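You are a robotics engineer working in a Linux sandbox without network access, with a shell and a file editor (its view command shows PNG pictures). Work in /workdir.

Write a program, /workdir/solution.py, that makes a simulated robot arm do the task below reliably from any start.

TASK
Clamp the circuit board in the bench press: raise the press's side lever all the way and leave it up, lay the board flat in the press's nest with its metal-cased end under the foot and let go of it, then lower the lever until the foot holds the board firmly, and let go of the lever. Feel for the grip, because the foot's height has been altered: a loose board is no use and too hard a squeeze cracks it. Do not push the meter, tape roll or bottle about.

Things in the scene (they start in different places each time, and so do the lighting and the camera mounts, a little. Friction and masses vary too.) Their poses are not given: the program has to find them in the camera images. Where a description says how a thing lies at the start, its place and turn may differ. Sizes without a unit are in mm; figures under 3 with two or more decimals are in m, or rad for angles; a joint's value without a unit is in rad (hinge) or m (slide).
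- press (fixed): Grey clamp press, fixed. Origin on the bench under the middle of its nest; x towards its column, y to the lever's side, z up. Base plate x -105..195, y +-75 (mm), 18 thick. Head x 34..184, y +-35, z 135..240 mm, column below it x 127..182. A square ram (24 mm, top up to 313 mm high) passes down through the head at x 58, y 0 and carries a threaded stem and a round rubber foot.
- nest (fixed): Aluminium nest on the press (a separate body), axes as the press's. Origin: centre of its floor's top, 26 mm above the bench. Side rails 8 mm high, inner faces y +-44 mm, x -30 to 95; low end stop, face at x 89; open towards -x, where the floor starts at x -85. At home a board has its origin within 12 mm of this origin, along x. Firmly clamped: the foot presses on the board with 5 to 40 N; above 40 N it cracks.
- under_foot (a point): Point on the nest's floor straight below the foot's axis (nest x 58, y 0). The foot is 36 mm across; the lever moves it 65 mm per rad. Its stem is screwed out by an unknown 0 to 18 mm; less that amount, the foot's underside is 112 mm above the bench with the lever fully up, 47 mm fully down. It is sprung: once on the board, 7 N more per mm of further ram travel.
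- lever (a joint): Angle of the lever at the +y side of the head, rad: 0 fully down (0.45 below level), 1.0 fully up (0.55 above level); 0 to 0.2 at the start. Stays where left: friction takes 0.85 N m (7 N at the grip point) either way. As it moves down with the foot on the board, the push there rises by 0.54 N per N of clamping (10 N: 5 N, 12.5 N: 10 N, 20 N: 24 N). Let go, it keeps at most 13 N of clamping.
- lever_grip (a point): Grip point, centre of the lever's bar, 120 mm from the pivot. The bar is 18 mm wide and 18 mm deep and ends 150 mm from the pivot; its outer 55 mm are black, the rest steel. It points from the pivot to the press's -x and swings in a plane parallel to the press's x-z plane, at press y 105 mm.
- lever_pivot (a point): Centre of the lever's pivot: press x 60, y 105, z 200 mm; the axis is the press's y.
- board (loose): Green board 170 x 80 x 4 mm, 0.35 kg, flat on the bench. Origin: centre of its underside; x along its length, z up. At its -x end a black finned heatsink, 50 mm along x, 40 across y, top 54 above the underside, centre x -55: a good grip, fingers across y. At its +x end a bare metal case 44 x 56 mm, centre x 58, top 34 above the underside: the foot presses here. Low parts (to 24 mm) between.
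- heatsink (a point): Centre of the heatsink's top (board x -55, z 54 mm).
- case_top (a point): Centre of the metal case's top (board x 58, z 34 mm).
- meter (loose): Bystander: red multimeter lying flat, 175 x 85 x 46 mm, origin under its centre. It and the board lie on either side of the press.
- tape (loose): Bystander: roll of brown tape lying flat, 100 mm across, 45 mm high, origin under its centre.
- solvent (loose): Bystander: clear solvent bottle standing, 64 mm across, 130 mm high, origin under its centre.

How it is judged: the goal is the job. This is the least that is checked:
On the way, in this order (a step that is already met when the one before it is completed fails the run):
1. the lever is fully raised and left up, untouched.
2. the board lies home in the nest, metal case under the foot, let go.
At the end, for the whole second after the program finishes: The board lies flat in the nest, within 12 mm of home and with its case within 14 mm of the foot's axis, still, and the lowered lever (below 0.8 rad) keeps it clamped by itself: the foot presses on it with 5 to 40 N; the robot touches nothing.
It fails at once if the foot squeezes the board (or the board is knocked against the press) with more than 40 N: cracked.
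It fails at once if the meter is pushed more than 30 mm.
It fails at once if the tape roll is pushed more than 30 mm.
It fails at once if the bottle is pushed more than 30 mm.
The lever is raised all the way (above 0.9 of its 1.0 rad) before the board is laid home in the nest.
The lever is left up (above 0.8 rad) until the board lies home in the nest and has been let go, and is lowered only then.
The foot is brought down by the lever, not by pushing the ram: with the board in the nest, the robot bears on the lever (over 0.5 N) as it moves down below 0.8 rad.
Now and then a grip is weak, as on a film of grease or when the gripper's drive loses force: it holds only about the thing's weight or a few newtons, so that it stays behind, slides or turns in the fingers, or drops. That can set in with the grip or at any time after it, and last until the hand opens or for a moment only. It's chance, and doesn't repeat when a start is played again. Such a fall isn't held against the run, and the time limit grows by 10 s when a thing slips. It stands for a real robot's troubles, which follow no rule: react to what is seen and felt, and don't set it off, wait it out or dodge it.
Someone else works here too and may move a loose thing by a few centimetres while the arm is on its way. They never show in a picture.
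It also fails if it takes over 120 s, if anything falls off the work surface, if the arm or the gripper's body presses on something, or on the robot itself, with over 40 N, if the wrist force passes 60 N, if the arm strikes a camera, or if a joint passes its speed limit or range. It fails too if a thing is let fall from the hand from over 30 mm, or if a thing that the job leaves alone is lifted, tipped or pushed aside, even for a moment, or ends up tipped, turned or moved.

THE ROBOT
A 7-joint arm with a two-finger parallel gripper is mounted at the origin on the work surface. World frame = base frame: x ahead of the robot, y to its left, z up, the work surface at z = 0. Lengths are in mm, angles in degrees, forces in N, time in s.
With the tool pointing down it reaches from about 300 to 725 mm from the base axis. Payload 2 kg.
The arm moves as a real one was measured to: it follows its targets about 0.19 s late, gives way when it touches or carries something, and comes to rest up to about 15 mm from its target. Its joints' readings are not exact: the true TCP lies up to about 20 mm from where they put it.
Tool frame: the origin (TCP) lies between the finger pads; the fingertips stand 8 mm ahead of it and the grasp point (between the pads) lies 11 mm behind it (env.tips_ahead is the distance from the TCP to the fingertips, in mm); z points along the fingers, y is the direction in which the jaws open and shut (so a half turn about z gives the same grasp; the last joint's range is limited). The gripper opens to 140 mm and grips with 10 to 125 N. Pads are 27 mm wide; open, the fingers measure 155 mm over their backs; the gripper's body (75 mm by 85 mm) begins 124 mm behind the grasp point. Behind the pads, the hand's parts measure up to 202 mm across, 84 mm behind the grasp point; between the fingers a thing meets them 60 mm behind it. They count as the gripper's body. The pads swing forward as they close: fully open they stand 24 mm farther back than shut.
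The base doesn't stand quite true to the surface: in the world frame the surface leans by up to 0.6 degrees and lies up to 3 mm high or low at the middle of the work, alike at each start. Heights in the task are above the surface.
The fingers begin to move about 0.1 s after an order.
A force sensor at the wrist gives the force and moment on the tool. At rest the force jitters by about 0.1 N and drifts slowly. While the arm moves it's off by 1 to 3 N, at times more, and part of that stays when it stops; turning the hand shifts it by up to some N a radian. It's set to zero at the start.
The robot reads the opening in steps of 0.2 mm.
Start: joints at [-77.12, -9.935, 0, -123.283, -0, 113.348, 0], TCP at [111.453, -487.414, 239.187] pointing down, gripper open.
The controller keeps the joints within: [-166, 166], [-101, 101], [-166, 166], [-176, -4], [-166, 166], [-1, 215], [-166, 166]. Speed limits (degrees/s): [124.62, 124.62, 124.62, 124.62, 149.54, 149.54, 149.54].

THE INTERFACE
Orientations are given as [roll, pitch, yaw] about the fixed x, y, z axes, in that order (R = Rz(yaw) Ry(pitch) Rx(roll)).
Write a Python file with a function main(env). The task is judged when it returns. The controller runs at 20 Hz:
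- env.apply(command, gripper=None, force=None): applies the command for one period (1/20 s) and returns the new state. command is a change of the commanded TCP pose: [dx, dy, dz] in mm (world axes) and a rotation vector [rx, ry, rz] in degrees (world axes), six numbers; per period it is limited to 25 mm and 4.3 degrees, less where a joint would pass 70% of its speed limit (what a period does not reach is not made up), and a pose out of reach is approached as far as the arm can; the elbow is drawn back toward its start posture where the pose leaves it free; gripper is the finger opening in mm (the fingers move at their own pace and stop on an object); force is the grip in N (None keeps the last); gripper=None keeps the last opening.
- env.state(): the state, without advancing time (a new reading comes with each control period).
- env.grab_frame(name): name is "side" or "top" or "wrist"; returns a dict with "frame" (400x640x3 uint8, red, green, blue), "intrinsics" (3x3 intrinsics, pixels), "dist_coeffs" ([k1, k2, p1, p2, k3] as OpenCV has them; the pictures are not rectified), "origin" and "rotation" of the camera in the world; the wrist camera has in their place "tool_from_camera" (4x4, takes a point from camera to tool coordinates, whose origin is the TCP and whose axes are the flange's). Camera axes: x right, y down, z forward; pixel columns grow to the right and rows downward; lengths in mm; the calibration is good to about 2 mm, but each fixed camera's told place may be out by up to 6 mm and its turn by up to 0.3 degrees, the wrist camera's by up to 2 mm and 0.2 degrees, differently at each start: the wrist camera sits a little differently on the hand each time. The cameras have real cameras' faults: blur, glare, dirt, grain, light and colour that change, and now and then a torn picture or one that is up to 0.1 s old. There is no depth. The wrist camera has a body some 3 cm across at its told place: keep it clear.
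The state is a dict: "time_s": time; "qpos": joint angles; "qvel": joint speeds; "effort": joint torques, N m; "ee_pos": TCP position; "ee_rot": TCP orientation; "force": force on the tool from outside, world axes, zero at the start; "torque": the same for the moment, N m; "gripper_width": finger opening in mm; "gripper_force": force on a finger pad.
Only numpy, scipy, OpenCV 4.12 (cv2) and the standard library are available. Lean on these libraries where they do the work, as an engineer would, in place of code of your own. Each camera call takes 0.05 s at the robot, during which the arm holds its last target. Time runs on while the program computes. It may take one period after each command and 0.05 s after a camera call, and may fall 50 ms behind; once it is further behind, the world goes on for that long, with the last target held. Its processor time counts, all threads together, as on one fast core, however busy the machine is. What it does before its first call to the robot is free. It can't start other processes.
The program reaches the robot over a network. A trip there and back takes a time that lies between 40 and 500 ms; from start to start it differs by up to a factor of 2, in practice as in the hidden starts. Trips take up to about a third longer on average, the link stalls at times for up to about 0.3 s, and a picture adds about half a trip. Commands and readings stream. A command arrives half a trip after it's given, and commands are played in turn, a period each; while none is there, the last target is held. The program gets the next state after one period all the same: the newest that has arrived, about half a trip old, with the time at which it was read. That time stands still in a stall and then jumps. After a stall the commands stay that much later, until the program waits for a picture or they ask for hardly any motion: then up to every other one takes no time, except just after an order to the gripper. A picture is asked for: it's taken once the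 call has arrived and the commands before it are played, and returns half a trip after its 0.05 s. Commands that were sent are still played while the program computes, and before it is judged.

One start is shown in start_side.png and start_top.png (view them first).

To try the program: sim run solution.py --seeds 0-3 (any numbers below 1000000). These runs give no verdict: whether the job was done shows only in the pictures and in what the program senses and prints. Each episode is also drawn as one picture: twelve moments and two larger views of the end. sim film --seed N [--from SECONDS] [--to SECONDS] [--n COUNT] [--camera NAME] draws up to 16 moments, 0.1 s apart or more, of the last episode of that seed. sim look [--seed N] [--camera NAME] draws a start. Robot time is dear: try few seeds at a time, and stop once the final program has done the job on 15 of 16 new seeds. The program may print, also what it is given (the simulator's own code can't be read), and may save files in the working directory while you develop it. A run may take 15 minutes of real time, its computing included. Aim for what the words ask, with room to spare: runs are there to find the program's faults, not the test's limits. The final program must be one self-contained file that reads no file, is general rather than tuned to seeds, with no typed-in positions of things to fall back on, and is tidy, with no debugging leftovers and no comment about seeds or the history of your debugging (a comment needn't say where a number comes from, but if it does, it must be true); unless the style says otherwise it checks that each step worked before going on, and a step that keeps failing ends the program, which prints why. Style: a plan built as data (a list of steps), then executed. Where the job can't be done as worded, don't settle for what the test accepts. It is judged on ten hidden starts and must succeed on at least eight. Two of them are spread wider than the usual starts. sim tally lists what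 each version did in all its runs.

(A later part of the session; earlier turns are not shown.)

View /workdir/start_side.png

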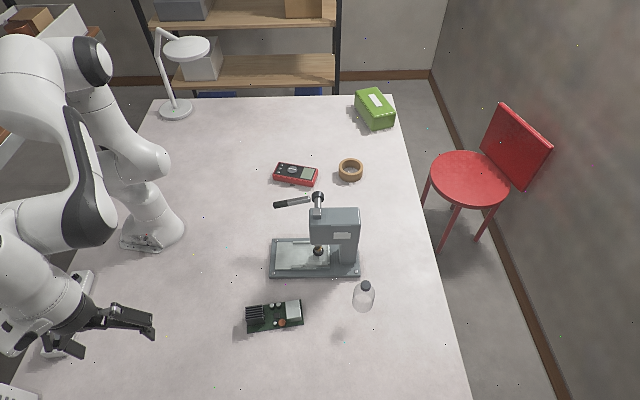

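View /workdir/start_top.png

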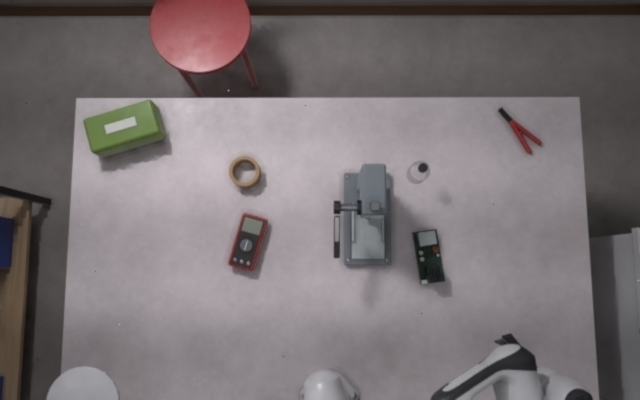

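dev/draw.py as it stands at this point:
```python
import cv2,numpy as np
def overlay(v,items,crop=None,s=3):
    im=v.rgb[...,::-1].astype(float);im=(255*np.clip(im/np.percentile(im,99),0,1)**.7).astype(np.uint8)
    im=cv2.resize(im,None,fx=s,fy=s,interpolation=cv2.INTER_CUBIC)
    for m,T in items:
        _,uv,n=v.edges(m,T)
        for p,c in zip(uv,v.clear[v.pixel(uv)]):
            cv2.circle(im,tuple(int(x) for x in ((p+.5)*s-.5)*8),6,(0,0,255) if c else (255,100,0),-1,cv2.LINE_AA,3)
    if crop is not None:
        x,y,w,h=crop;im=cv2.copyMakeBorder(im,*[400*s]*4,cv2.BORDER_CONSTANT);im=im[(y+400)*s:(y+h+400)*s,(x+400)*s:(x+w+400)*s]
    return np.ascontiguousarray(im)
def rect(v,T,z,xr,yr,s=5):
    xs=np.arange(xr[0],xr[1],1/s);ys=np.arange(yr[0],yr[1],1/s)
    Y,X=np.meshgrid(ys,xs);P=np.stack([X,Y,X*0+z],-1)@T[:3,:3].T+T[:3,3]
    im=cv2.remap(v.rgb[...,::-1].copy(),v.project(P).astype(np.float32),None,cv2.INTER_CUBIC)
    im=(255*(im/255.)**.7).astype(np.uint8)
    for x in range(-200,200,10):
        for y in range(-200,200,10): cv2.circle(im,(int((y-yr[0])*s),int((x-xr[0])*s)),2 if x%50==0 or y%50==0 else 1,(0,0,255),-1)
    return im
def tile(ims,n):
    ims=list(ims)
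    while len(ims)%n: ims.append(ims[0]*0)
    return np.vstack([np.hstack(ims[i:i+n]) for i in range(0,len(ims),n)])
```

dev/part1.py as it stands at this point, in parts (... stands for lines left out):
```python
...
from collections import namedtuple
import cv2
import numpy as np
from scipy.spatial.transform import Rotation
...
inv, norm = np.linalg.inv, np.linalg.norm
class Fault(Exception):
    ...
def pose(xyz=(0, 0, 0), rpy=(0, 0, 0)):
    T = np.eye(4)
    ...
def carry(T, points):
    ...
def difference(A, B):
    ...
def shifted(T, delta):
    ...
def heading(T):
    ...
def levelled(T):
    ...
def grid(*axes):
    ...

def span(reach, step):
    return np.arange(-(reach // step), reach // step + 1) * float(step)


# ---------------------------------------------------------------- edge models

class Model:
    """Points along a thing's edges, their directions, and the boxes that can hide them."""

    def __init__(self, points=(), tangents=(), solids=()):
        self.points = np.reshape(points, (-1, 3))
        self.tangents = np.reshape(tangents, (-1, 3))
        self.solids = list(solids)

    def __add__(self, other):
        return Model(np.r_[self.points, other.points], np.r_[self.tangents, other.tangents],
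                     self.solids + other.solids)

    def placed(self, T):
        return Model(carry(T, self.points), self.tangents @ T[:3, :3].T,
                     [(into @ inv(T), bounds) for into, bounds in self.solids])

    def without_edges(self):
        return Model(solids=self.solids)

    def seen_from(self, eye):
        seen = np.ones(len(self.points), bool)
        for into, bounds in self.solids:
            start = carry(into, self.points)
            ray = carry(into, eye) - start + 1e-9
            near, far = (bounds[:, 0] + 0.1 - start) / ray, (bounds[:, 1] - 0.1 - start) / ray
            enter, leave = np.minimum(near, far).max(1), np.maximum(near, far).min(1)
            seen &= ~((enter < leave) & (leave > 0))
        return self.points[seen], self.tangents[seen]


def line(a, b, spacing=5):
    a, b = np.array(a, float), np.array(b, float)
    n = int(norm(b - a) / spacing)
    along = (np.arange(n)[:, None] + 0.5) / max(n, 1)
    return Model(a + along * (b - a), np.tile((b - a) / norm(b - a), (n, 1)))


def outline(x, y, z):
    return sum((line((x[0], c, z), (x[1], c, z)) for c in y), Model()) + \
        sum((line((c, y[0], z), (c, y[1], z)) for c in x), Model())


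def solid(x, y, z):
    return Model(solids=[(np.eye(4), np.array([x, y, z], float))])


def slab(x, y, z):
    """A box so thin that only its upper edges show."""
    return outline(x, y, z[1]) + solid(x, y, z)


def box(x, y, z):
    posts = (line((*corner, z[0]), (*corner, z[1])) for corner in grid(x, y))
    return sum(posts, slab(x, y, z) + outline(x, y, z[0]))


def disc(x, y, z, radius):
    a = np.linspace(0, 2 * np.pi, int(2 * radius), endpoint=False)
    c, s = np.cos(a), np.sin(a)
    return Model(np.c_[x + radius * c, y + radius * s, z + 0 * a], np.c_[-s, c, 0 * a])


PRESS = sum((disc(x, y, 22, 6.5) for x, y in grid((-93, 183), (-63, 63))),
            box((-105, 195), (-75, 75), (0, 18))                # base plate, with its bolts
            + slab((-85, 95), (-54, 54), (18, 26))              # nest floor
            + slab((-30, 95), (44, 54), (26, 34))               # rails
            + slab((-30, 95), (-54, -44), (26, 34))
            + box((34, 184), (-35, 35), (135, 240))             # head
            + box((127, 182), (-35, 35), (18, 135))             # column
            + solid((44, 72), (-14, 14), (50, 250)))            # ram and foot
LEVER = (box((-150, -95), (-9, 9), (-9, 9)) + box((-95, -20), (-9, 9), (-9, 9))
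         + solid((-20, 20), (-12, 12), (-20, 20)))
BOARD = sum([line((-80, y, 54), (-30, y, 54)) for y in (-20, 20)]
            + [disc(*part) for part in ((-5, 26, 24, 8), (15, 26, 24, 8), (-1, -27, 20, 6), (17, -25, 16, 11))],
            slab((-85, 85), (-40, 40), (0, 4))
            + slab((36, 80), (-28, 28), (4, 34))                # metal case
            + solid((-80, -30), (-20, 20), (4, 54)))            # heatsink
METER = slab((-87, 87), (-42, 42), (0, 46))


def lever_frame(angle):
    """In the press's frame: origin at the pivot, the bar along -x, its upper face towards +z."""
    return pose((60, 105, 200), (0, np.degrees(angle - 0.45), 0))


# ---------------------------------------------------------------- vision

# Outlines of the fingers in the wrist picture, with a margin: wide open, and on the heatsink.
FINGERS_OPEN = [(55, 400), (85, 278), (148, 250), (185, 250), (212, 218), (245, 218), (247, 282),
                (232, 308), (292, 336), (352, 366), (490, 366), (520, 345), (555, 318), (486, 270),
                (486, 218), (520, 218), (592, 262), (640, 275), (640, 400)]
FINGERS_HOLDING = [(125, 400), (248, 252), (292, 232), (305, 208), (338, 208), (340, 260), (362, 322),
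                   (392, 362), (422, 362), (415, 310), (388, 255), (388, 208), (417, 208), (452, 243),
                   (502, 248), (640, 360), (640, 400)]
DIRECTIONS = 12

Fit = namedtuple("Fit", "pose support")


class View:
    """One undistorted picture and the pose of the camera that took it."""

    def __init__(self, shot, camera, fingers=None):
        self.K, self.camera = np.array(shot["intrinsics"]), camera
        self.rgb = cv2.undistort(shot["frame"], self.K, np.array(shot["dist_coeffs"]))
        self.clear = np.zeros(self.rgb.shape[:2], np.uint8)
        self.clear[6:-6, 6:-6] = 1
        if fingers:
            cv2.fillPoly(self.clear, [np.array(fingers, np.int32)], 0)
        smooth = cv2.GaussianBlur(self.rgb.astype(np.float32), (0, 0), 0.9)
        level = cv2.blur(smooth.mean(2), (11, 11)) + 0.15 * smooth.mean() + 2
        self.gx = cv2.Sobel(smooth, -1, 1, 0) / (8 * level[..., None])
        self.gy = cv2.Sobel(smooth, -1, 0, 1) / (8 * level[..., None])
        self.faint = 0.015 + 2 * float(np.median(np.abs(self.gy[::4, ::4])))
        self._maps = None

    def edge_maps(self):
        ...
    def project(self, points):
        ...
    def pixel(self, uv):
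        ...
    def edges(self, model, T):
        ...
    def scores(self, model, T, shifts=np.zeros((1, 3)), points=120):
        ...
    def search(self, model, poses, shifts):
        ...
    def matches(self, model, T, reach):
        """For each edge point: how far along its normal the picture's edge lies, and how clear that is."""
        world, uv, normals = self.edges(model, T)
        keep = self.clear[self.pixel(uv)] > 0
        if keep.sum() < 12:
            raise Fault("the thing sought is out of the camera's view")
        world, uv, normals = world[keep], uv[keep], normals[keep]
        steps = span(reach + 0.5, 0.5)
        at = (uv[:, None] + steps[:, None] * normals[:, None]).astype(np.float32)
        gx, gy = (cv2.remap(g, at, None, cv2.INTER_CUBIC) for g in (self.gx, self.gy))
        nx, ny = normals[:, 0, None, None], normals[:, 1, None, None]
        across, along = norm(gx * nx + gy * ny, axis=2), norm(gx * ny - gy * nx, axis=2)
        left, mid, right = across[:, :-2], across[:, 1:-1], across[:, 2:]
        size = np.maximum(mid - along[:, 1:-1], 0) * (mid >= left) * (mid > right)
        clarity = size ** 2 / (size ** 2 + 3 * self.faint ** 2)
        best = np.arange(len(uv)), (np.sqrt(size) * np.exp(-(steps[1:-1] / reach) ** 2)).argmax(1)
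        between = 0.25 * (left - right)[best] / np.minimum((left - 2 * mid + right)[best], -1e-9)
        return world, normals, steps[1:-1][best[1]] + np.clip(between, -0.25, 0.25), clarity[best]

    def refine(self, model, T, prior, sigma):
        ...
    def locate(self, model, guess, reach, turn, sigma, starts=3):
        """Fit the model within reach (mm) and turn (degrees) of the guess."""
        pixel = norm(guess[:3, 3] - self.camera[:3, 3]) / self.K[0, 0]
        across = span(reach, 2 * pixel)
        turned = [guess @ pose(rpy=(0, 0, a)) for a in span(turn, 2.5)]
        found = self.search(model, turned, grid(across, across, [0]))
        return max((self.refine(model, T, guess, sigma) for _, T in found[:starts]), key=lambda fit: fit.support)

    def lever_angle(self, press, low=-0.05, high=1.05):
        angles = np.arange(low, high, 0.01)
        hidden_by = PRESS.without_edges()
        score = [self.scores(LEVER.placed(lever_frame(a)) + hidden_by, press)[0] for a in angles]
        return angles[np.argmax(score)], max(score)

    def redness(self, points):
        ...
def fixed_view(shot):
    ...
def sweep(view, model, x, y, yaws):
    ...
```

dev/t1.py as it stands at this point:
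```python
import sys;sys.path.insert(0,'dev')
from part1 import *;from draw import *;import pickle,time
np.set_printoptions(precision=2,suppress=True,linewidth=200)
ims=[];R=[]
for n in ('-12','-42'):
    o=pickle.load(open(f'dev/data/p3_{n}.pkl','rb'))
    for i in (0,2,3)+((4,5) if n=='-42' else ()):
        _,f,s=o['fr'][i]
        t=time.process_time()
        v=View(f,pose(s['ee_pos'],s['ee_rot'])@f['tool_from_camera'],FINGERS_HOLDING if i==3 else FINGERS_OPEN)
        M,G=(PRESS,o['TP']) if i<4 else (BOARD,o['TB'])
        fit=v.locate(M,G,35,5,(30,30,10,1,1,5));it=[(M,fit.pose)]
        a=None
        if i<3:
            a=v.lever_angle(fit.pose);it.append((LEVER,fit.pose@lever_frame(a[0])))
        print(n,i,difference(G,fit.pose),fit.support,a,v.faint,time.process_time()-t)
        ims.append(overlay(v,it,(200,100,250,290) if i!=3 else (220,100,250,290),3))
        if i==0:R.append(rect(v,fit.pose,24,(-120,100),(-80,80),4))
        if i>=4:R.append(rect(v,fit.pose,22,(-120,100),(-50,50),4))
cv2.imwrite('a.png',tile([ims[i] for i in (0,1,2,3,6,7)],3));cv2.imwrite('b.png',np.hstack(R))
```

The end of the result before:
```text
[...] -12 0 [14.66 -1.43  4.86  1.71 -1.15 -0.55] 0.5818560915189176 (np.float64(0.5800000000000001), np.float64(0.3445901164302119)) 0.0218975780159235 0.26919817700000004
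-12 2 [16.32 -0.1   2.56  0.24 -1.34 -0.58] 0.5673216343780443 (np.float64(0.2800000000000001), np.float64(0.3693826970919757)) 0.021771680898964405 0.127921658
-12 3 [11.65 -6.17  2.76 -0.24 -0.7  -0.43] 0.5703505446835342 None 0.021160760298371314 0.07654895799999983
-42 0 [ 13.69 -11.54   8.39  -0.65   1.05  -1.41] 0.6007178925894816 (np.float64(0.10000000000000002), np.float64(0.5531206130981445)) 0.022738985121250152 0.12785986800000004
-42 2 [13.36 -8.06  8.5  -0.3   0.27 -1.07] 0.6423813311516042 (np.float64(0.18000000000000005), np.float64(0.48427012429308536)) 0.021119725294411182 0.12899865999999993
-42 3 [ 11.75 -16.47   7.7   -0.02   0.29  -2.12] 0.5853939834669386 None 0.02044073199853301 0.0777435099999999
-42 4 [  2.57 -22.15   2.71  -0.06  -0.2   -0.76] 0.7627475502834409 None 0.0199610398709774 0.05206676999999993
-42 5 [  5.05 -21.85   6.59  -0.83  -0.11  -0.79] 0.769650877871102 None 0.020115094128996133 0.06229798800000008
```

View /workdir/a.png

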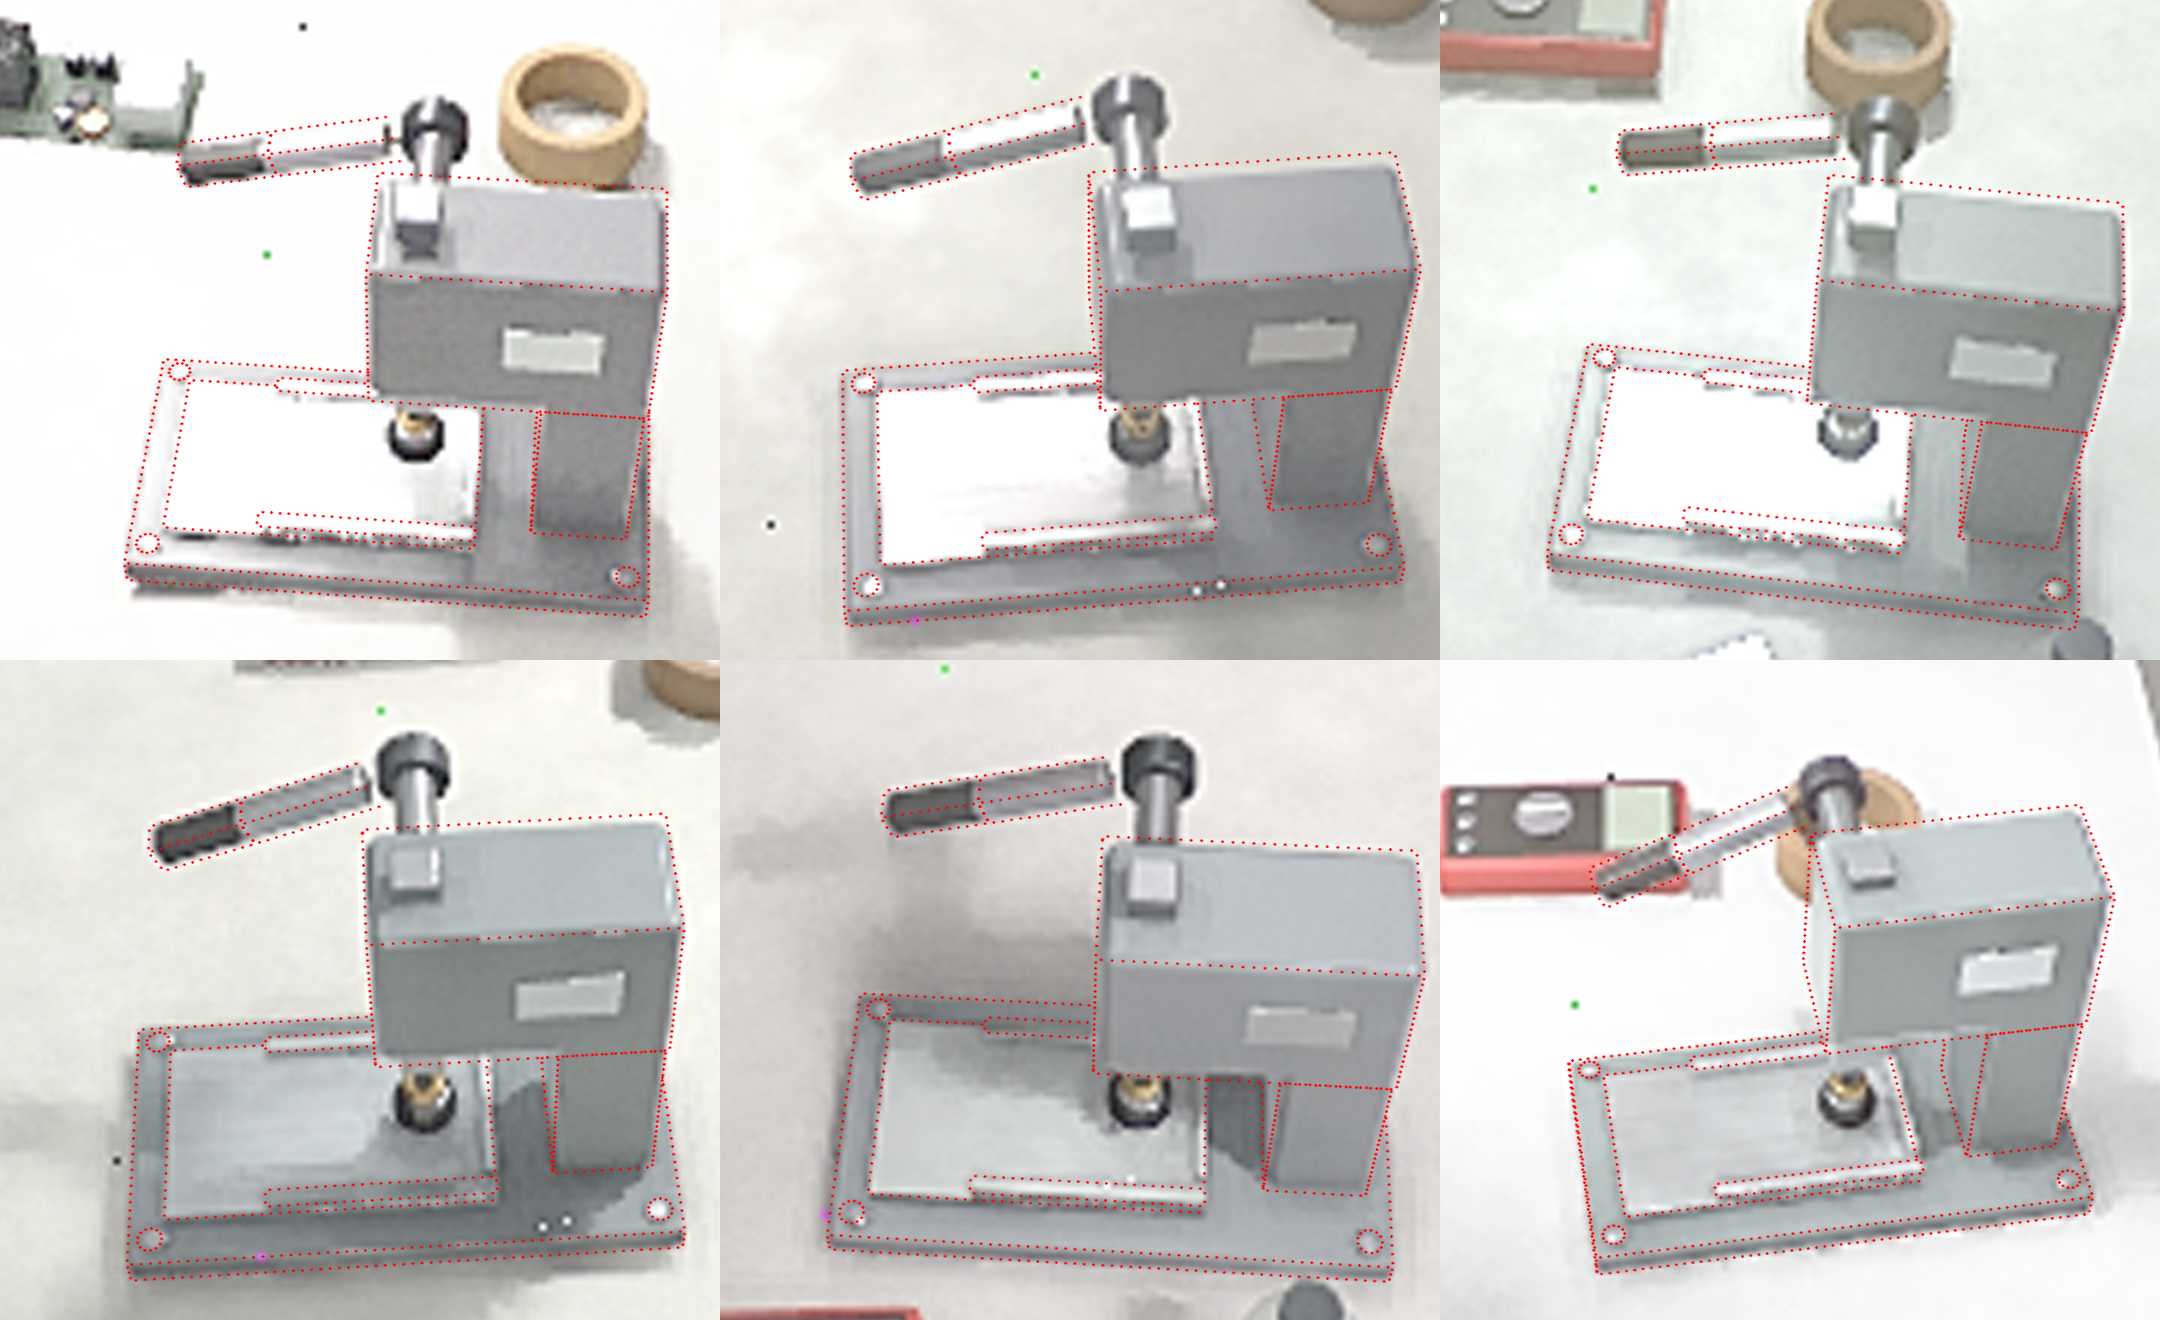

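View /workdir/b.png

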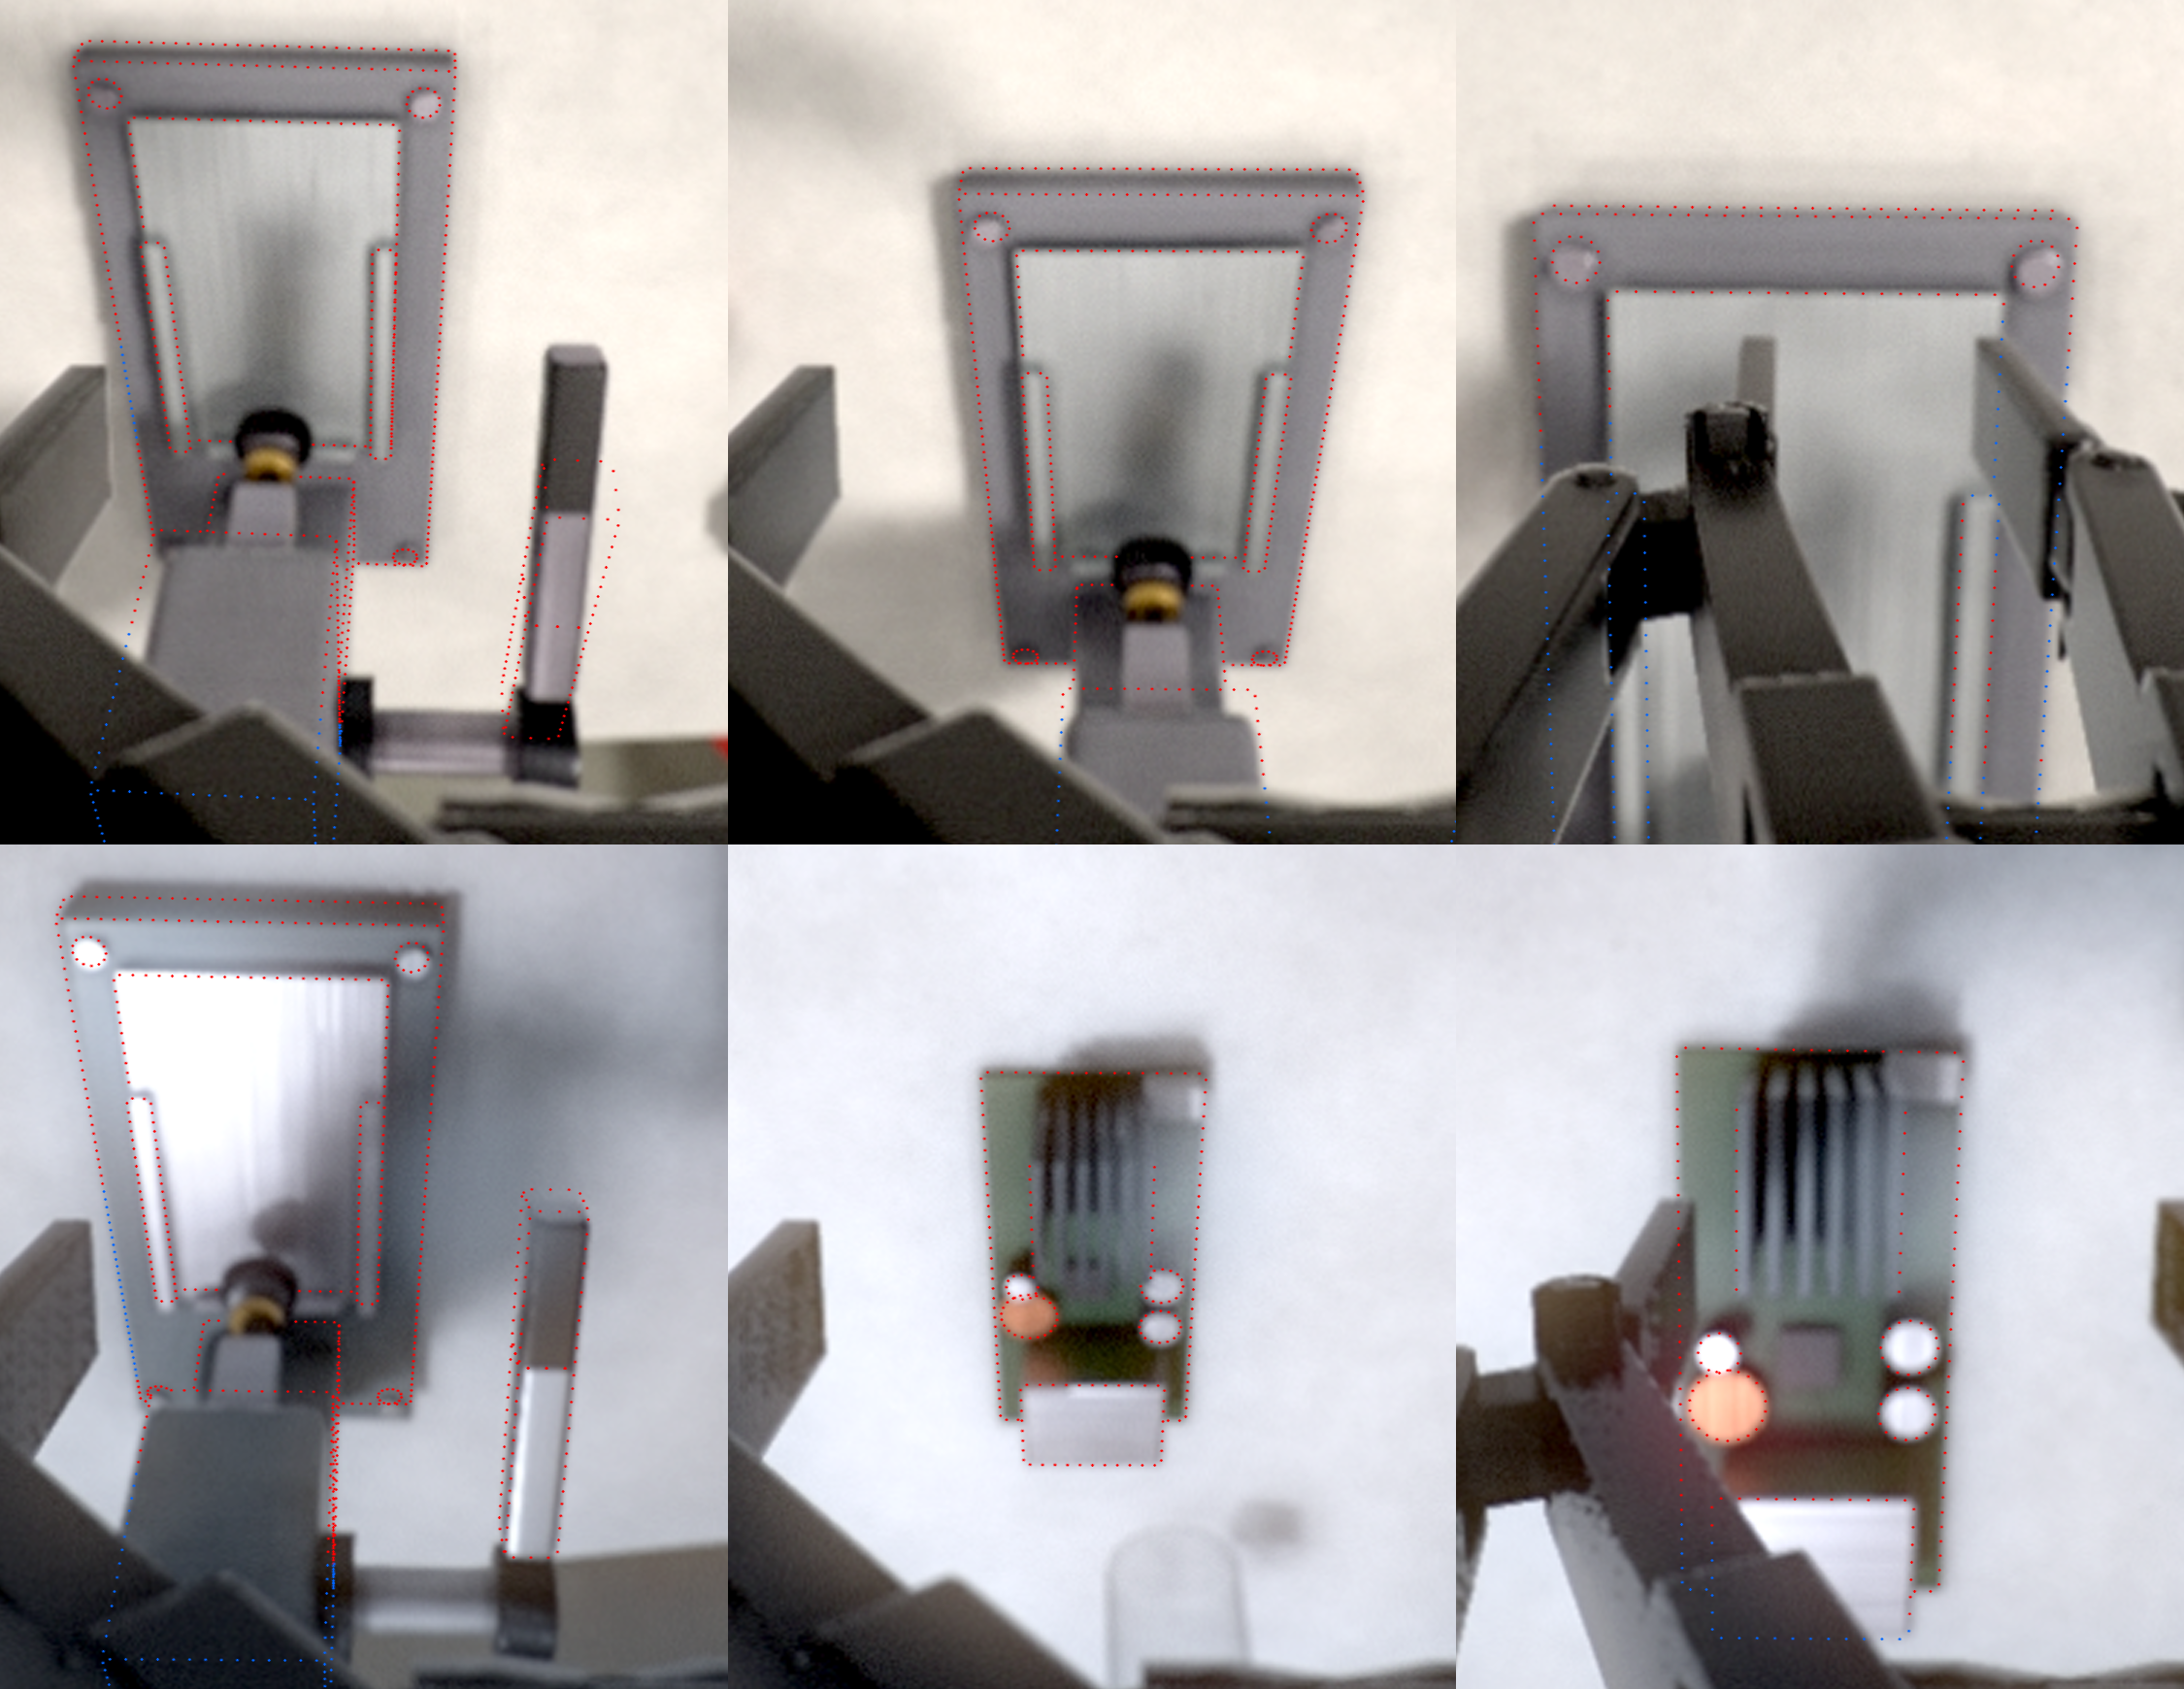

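```bash
cd /workdir; python3 - <<'E'
s=open('dev/part1.py').read()
a=s.index('class Model:');b=s.index('def lever_frame')
s=s[:a]+'''class Model:
    """A thing's edges, and the boxes that can hide them.

    Each edge sample is three vectors: its place, its direction, and, where the edge is
    rounded, the way from the rounding's axis out to the sharp corner.
    """

    def __init__(self, samples=(), solids=()):
        self.samples = np.reshape(samples, (-1, 3, 3))
        self.solids = list(solids)

    def __add__(self, other):
        return Model(np.r_[self.samples, other.samples], self.solids + other.solids)

    def placed(self, T):
        samples = self.samples @ T[:3, :3].T
        samples[:, 0] += T[:3, 3]
        return Model(samples, [(into @ inv(T), bounds) for into, bounds in self.solids])

    def without_edges(self):
        return Model(solids=self.solids)

    def seen_from(self, eye):
        """Places and directions of the edge samples that show from this point."""
        seen = np.ones(len(self.samples), bool)
        for into, bounds in self.solids:
            start = carry(into, self.samples[:, 0])
            ray = carry(into, eye) - start + 1e-9
            near, far = (bounds[:, 0] + 0.1 - start) / ray, (bounds[:, 1] - 0.1 - start) / ray
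            enter, leave = np.minimum(near, far).max(1), np.maximum(near, far).min(1)
            seen &= ~((enter < leave) & (leave > 0))
        points, tangents, corner = self.samples[seen].transpose(1, 0, 2)
        radius = norm(corner, axis=1, keepdims=True) / np.sqrt(2)
        side = np.cross(tangents, eye - points)
        side /= norm(side, axis=1, keepdims=True)
        lean = (side * corner).sum(1, keepdims=True)
        bulge = np.where(np.abs(lean) > radius, side * np.sign(lean) * radius, corner / np.sqrt(2))
        return points - corner + bulge, tangents


def line(a, b, corner=(0, 0, 0), spacing=5):
    a, b = np.array(a, float), np.array(b, float)
    n = int(norm(b - a) / spacing)
    return Model([(a + (b - a) * (i + 0.5) / n, (b - a) / norm(b - a), corner) for i in range(n)])


def solid(x, y, z):
    return Model(solids=[(np.eye(4), np.array([x, y, z], float))])


def box(x, y, z, rounding=0, top_only=False):
    model, ends = solid(x, y, z), np.array([x, y, z], float)
    for axis in range(3):
        for a in grid((0, 1), (0, 1), (0, 1)).astype(int):
            b = a + np.eye(3, dtype=int)[axis]
            if a[axis] == 0 and (a[2] or not top_only):
                model += line(ends[range(3), a], ends[range(3), b], rounding * (a + b - 1))
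    return model


def disc(x, y, z, radius):
    angles = np.linspace(0, 2 * np.pi, int(2 * radius), endpoint=False)
    return Model([((x + radius * c, y + radius * s, z), (-s, c, 0), (0, 0, 0))
                  for c, s in zip(np.cos(angles), np.sin(angles))])


PRESS = sum((disc(x, y, 22, 6.5) for x, y in grid((-93, 183), (-63, 63))),    # bolts
            box((-105, 195), (-75, 75), (0, 18), 3)                            # base plate
            + box((-85, 95), (-52, 52), (18, 26), top_only=True)               # nest floor
            + box((-30, 95), (44, 52), (26, 34), top_only=True)                # rails
            + box((-30, 95), (-52, -44), (26, 34), top_only=True)
            + box((34, 184), (-35, 35), (135, 240), 6)                         # head
            + box((127, 182), (-35, 35), (18, 135), 3)                         # column
            + solid((44, 72), (-14, 14), (50, 250)))                           # ram and foot
LEVER = (box((-150, -25), (-9, 9), (-9, 9), 2)
         + line((-95, -7, 9), (-95, 7, 9), spacing=2)                          # black meets steel
         + solid((-20, 20), (-12, 12), (-20, 20)))
BOARD = sum((disc(*part) for part in ((-5, 26, 24, 8), (15, 26, 24, 8), (-1, -27, 20, 6), (17, -25, 16, 11))),
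            box((-85, 85), (-40, 40), (0, 4), top_only=True)
            + box((36, 80), (-28, 28), (4, 34), top_only=True)                 # metal case
            + solid((-80, -30), (-20, 20), (4, 54)))                           # heatsink


'''+s[b:]
a=s.index('# Outlines of the fingers');b=s.index('DIRECTIONS = 12')
s=s[:a]+'''# Outline of the fingers in the wrist picture, with a margin, at openings of 40, 90 and 140 mm.
FINGER_OPENINGS = (40, 90, 140)
FINGER_OUTLINES = np.array([
    [(125, 400), (248, 254), (292, 234), (306, 208), (338, 208), (340, 262), (360, 322), (388, 345), (398, 364),
     (424, 364), (420, 330), (412, 300), (388, 258), (388, 208), (417, 208), (452, 243), (502, 248), (640, 355)],
    [(100, 400), (175, 262), (228, 240), (262, 212), (292, 212), (292, 270), (296, 322), (338, 335), (372, 364),
     (478, 364), (480, 330), (478, 305), (434, 264), (434, 212), (464, 212), (520, 250), (578, 258), (640, 310)],
    [(55, 400), (85, 278), (150, 250), (212, 218), (245, 218), (247, 282), (236, 308), (292, 336), (352, 366),
     (490, 366), (520, 345), (555, 318), (486, 270), (486, 218), (520, 218), (592, 262), (620, 268), (640, 275)]])
'''+s[b:]
s=s.replace("camera, fingers=None):","camera, opening=None):").replace('''        if fingers:
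            cv2.fillPoly(self.clear, [np.array(fingers, np.int32)], 0)
''','''        if opening is not None:
            share = [np.interp(opening, FINGER_OPENINGS, one) for one in np.eye(3)]
            fingers = np.r_[np.tensordot(share, FINGER_OUTLINES, 1), [(640, 400)]]
            cv2.fillPoly(self.clear, [fingers.astype(np.int32)], 0)
''')
a=s.index('    def lever_angle');
s=s[:a]+'''    def lever_scores(self, press, play):
        """How well the lever matches at each of LEVER_ANGLES, if the press may be off by play (mm)."""
        shifts = grid(*[(-play, 0, play)] * 3)
        return np.array([self.scores(LEVER, press @ lever_frame(a), shifts).max() for a in LEVER_ANGLES])

    def sweep(self, model, x, y, yaws):
        """The best fit of a thing standing on the bench within the ranges x and y."""
        shifts = grid(span(np.ptp(x) / 2, 6), span(np.ptp(y) / 2, 6), [0])
        found = self.search(model, [pose((np.mean(x), np.mean(y), 0), (0, 0, a)) for a in yaws], shifts)
        return best(self.refine(model, T, T, (9, 9, 1, 0.2, 0.2, 4)) for _, T in found[:3])
'''
s=s.replace('Fit = namedtuple("Fit", "pose support")\n','''LEVER_ANGLES = np.arange(-0.04, 1.07, 0.02)

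Fit = namedtuple("Fit", "pose support")         # support: share of the model's edges found in the picture


def best(fits):
    return max(fits, key=lambda fit: fit.support)
''').replace("DIRECTIONS = 12\n\n","DIRECTIONS = 12\n")
s=s.replace("return max((self.refine(model, T, guess, sigma) for _, T in found[:starts]), key=lambda fit: fit.support)","return best(self.refine(model, T, guess, sigma) for _, T in found[:starts])")
s=s.replace("        best = np.arange(len(uv))","        peak = np.arange(len(uv))").replace("[best]","[peak]").replace("best[1]","peak[1]")
open('dev/part1.py','w').write(s)
E
cat > dev/t1.py <<'E'
import sys;sys.path.insert(0,'dev')
from part1 import *;from draw import *;import pickle,time
np.set_printoptions(precision=2,suppress=True,linewidth=200)
ims=[];R=[]
for n in ('-12','-42'):
    o=pickle.load(open(f'dev/data/p3_{n}.pkl','rb'))
    for i in (0,1,2,3)+((4,5) if n=='-42' else ()):
        _,f,s=o['fr'][i]
        t=time.process_time()
        v=View(f,pose(s['ee_pos'],s['ee_rot'])@f['tool_from_camera'],s['gripper_width'])
        M,G=(PRESS,o['TP']) if i<4 else (BOARD,o['TB'])
        fit=v.locate(M,G,35,5,(30,30,10,1,1,5));it=[(M,fit.pose)]
        a=None
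        if i<3:
            sc=v.lever_scores(fit.pose,2);a=LEVER_ANGLES[sc.argmax()];
            f2=v.refine(PRESS+LEVER.placed(lever_frame(a)),fit.pose,G,(30,30,10,1,1,5));print('    ',difference(G,f2.pose),f2.support,sc.max())
            it.append((LEVER,fit.pose@lever_frame(a)))
        print(n,i,difference(G,fit.pose),fit.support,a,v.faint,time.process_time()-t)
        ims.append(overlay(v,it,(200,100,250,290) if i!=3 else (220,100,250,290),3))
        R.append((v.rgb*.7+60*(1-v.clear[...,None])*[1,0,0]).astype(np.uint8)[...,::-1])
cv2.imwrite('a.png',tile([ims[i] for i in (0,1,3,4,5,7)],3));cv2.imwrite('b.png',tile([R[i] for i in (0,1,3,4,7,9)],3))
E
python3 dev/t1.py
```

View /workdir/a.png

View /workdir/b.png

```text
     [10.73 -1.17 11.14 -0.36 -0.72 -0.57] 0.6917072766252235 0.6241996765136719
-12 0 [10.88 -1.2  10.96 -0.37 -0.79 -0.53] 0.7197275270570928 0.19999999999999998 0.0218975780159235 0.18731613700000005
     [10.15  1.48  9.66  0.04  0.06 -0.57] 0.7382082003472765 0.7165919494628906
-12 1 [10.99  1.33  9.38  0.31 -0.52 -0.44] 0.7902467984423495 0.060000000000000005 0.02175978511571884 0.10756163299999999
     [ 7.48 -0.76 11.81 -1.06 -0.29 -0.31] 0.6298793389888553 0.5619842529296875
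-12 2 [ 8.82 -0.58 10.54  0.26 -0.62 -0.25] 0.6594273132206036 0.16 0.021771680898964405 0.10485006099999983
-12 3 [10.44 -6.91  8.24 -0.34 -0.68 -0.48] 0.6704990861676386 None 0.021160760298371314 0.07543675799999994
     [ 12.47 -10.47  14.64  -0.47  -0.72  -1.33] 0.6325260809306291 0.5483305740356446
-42 0 [10.14 -9.81 15.73 -0.55  0.67 -1.55] 0.5969096694405821 0.1 0.022738985121250152 0.10922503400000005
     [12.89 -8.94 11.79 -0.25 -0.24 -1.2 ] 0.5699049641501686 0.5388223246524209
-42 1 [12.21 -8.48 12.56 -0.49  0.18 -1.38] 0.5677518374987055 0.1 0.021828915793448686 0.10491741099999996
     [11.79 -7.84 12.51 -0.15 -0.96 -1.19] 0.6417943699776053 0.5624095729139985
-42 2 [11.68 -7.79 12.57  0.14 -1.02 -1.17] 0.6873723091568973 0.16 0.021119725294411182 0.1064790320000002
-42 3 [ 10.72 -16.28   9.82   0.27   0.22  -1.78] 0.5476963353709896 None 0.02044073199853301 0.07477545699999988
-42 4 [  2.56 -22.15   2.71   0.06  -0.18  -0.73] 0.8232825616236523 None 0.0199610398709774 0.05006572899999995
-42 5 [  5.15 -21.74   6.08  -0.72   0.02  -0.74] 0.9377954402829866 None 0.020115094128996133 0.0563233729999999
```

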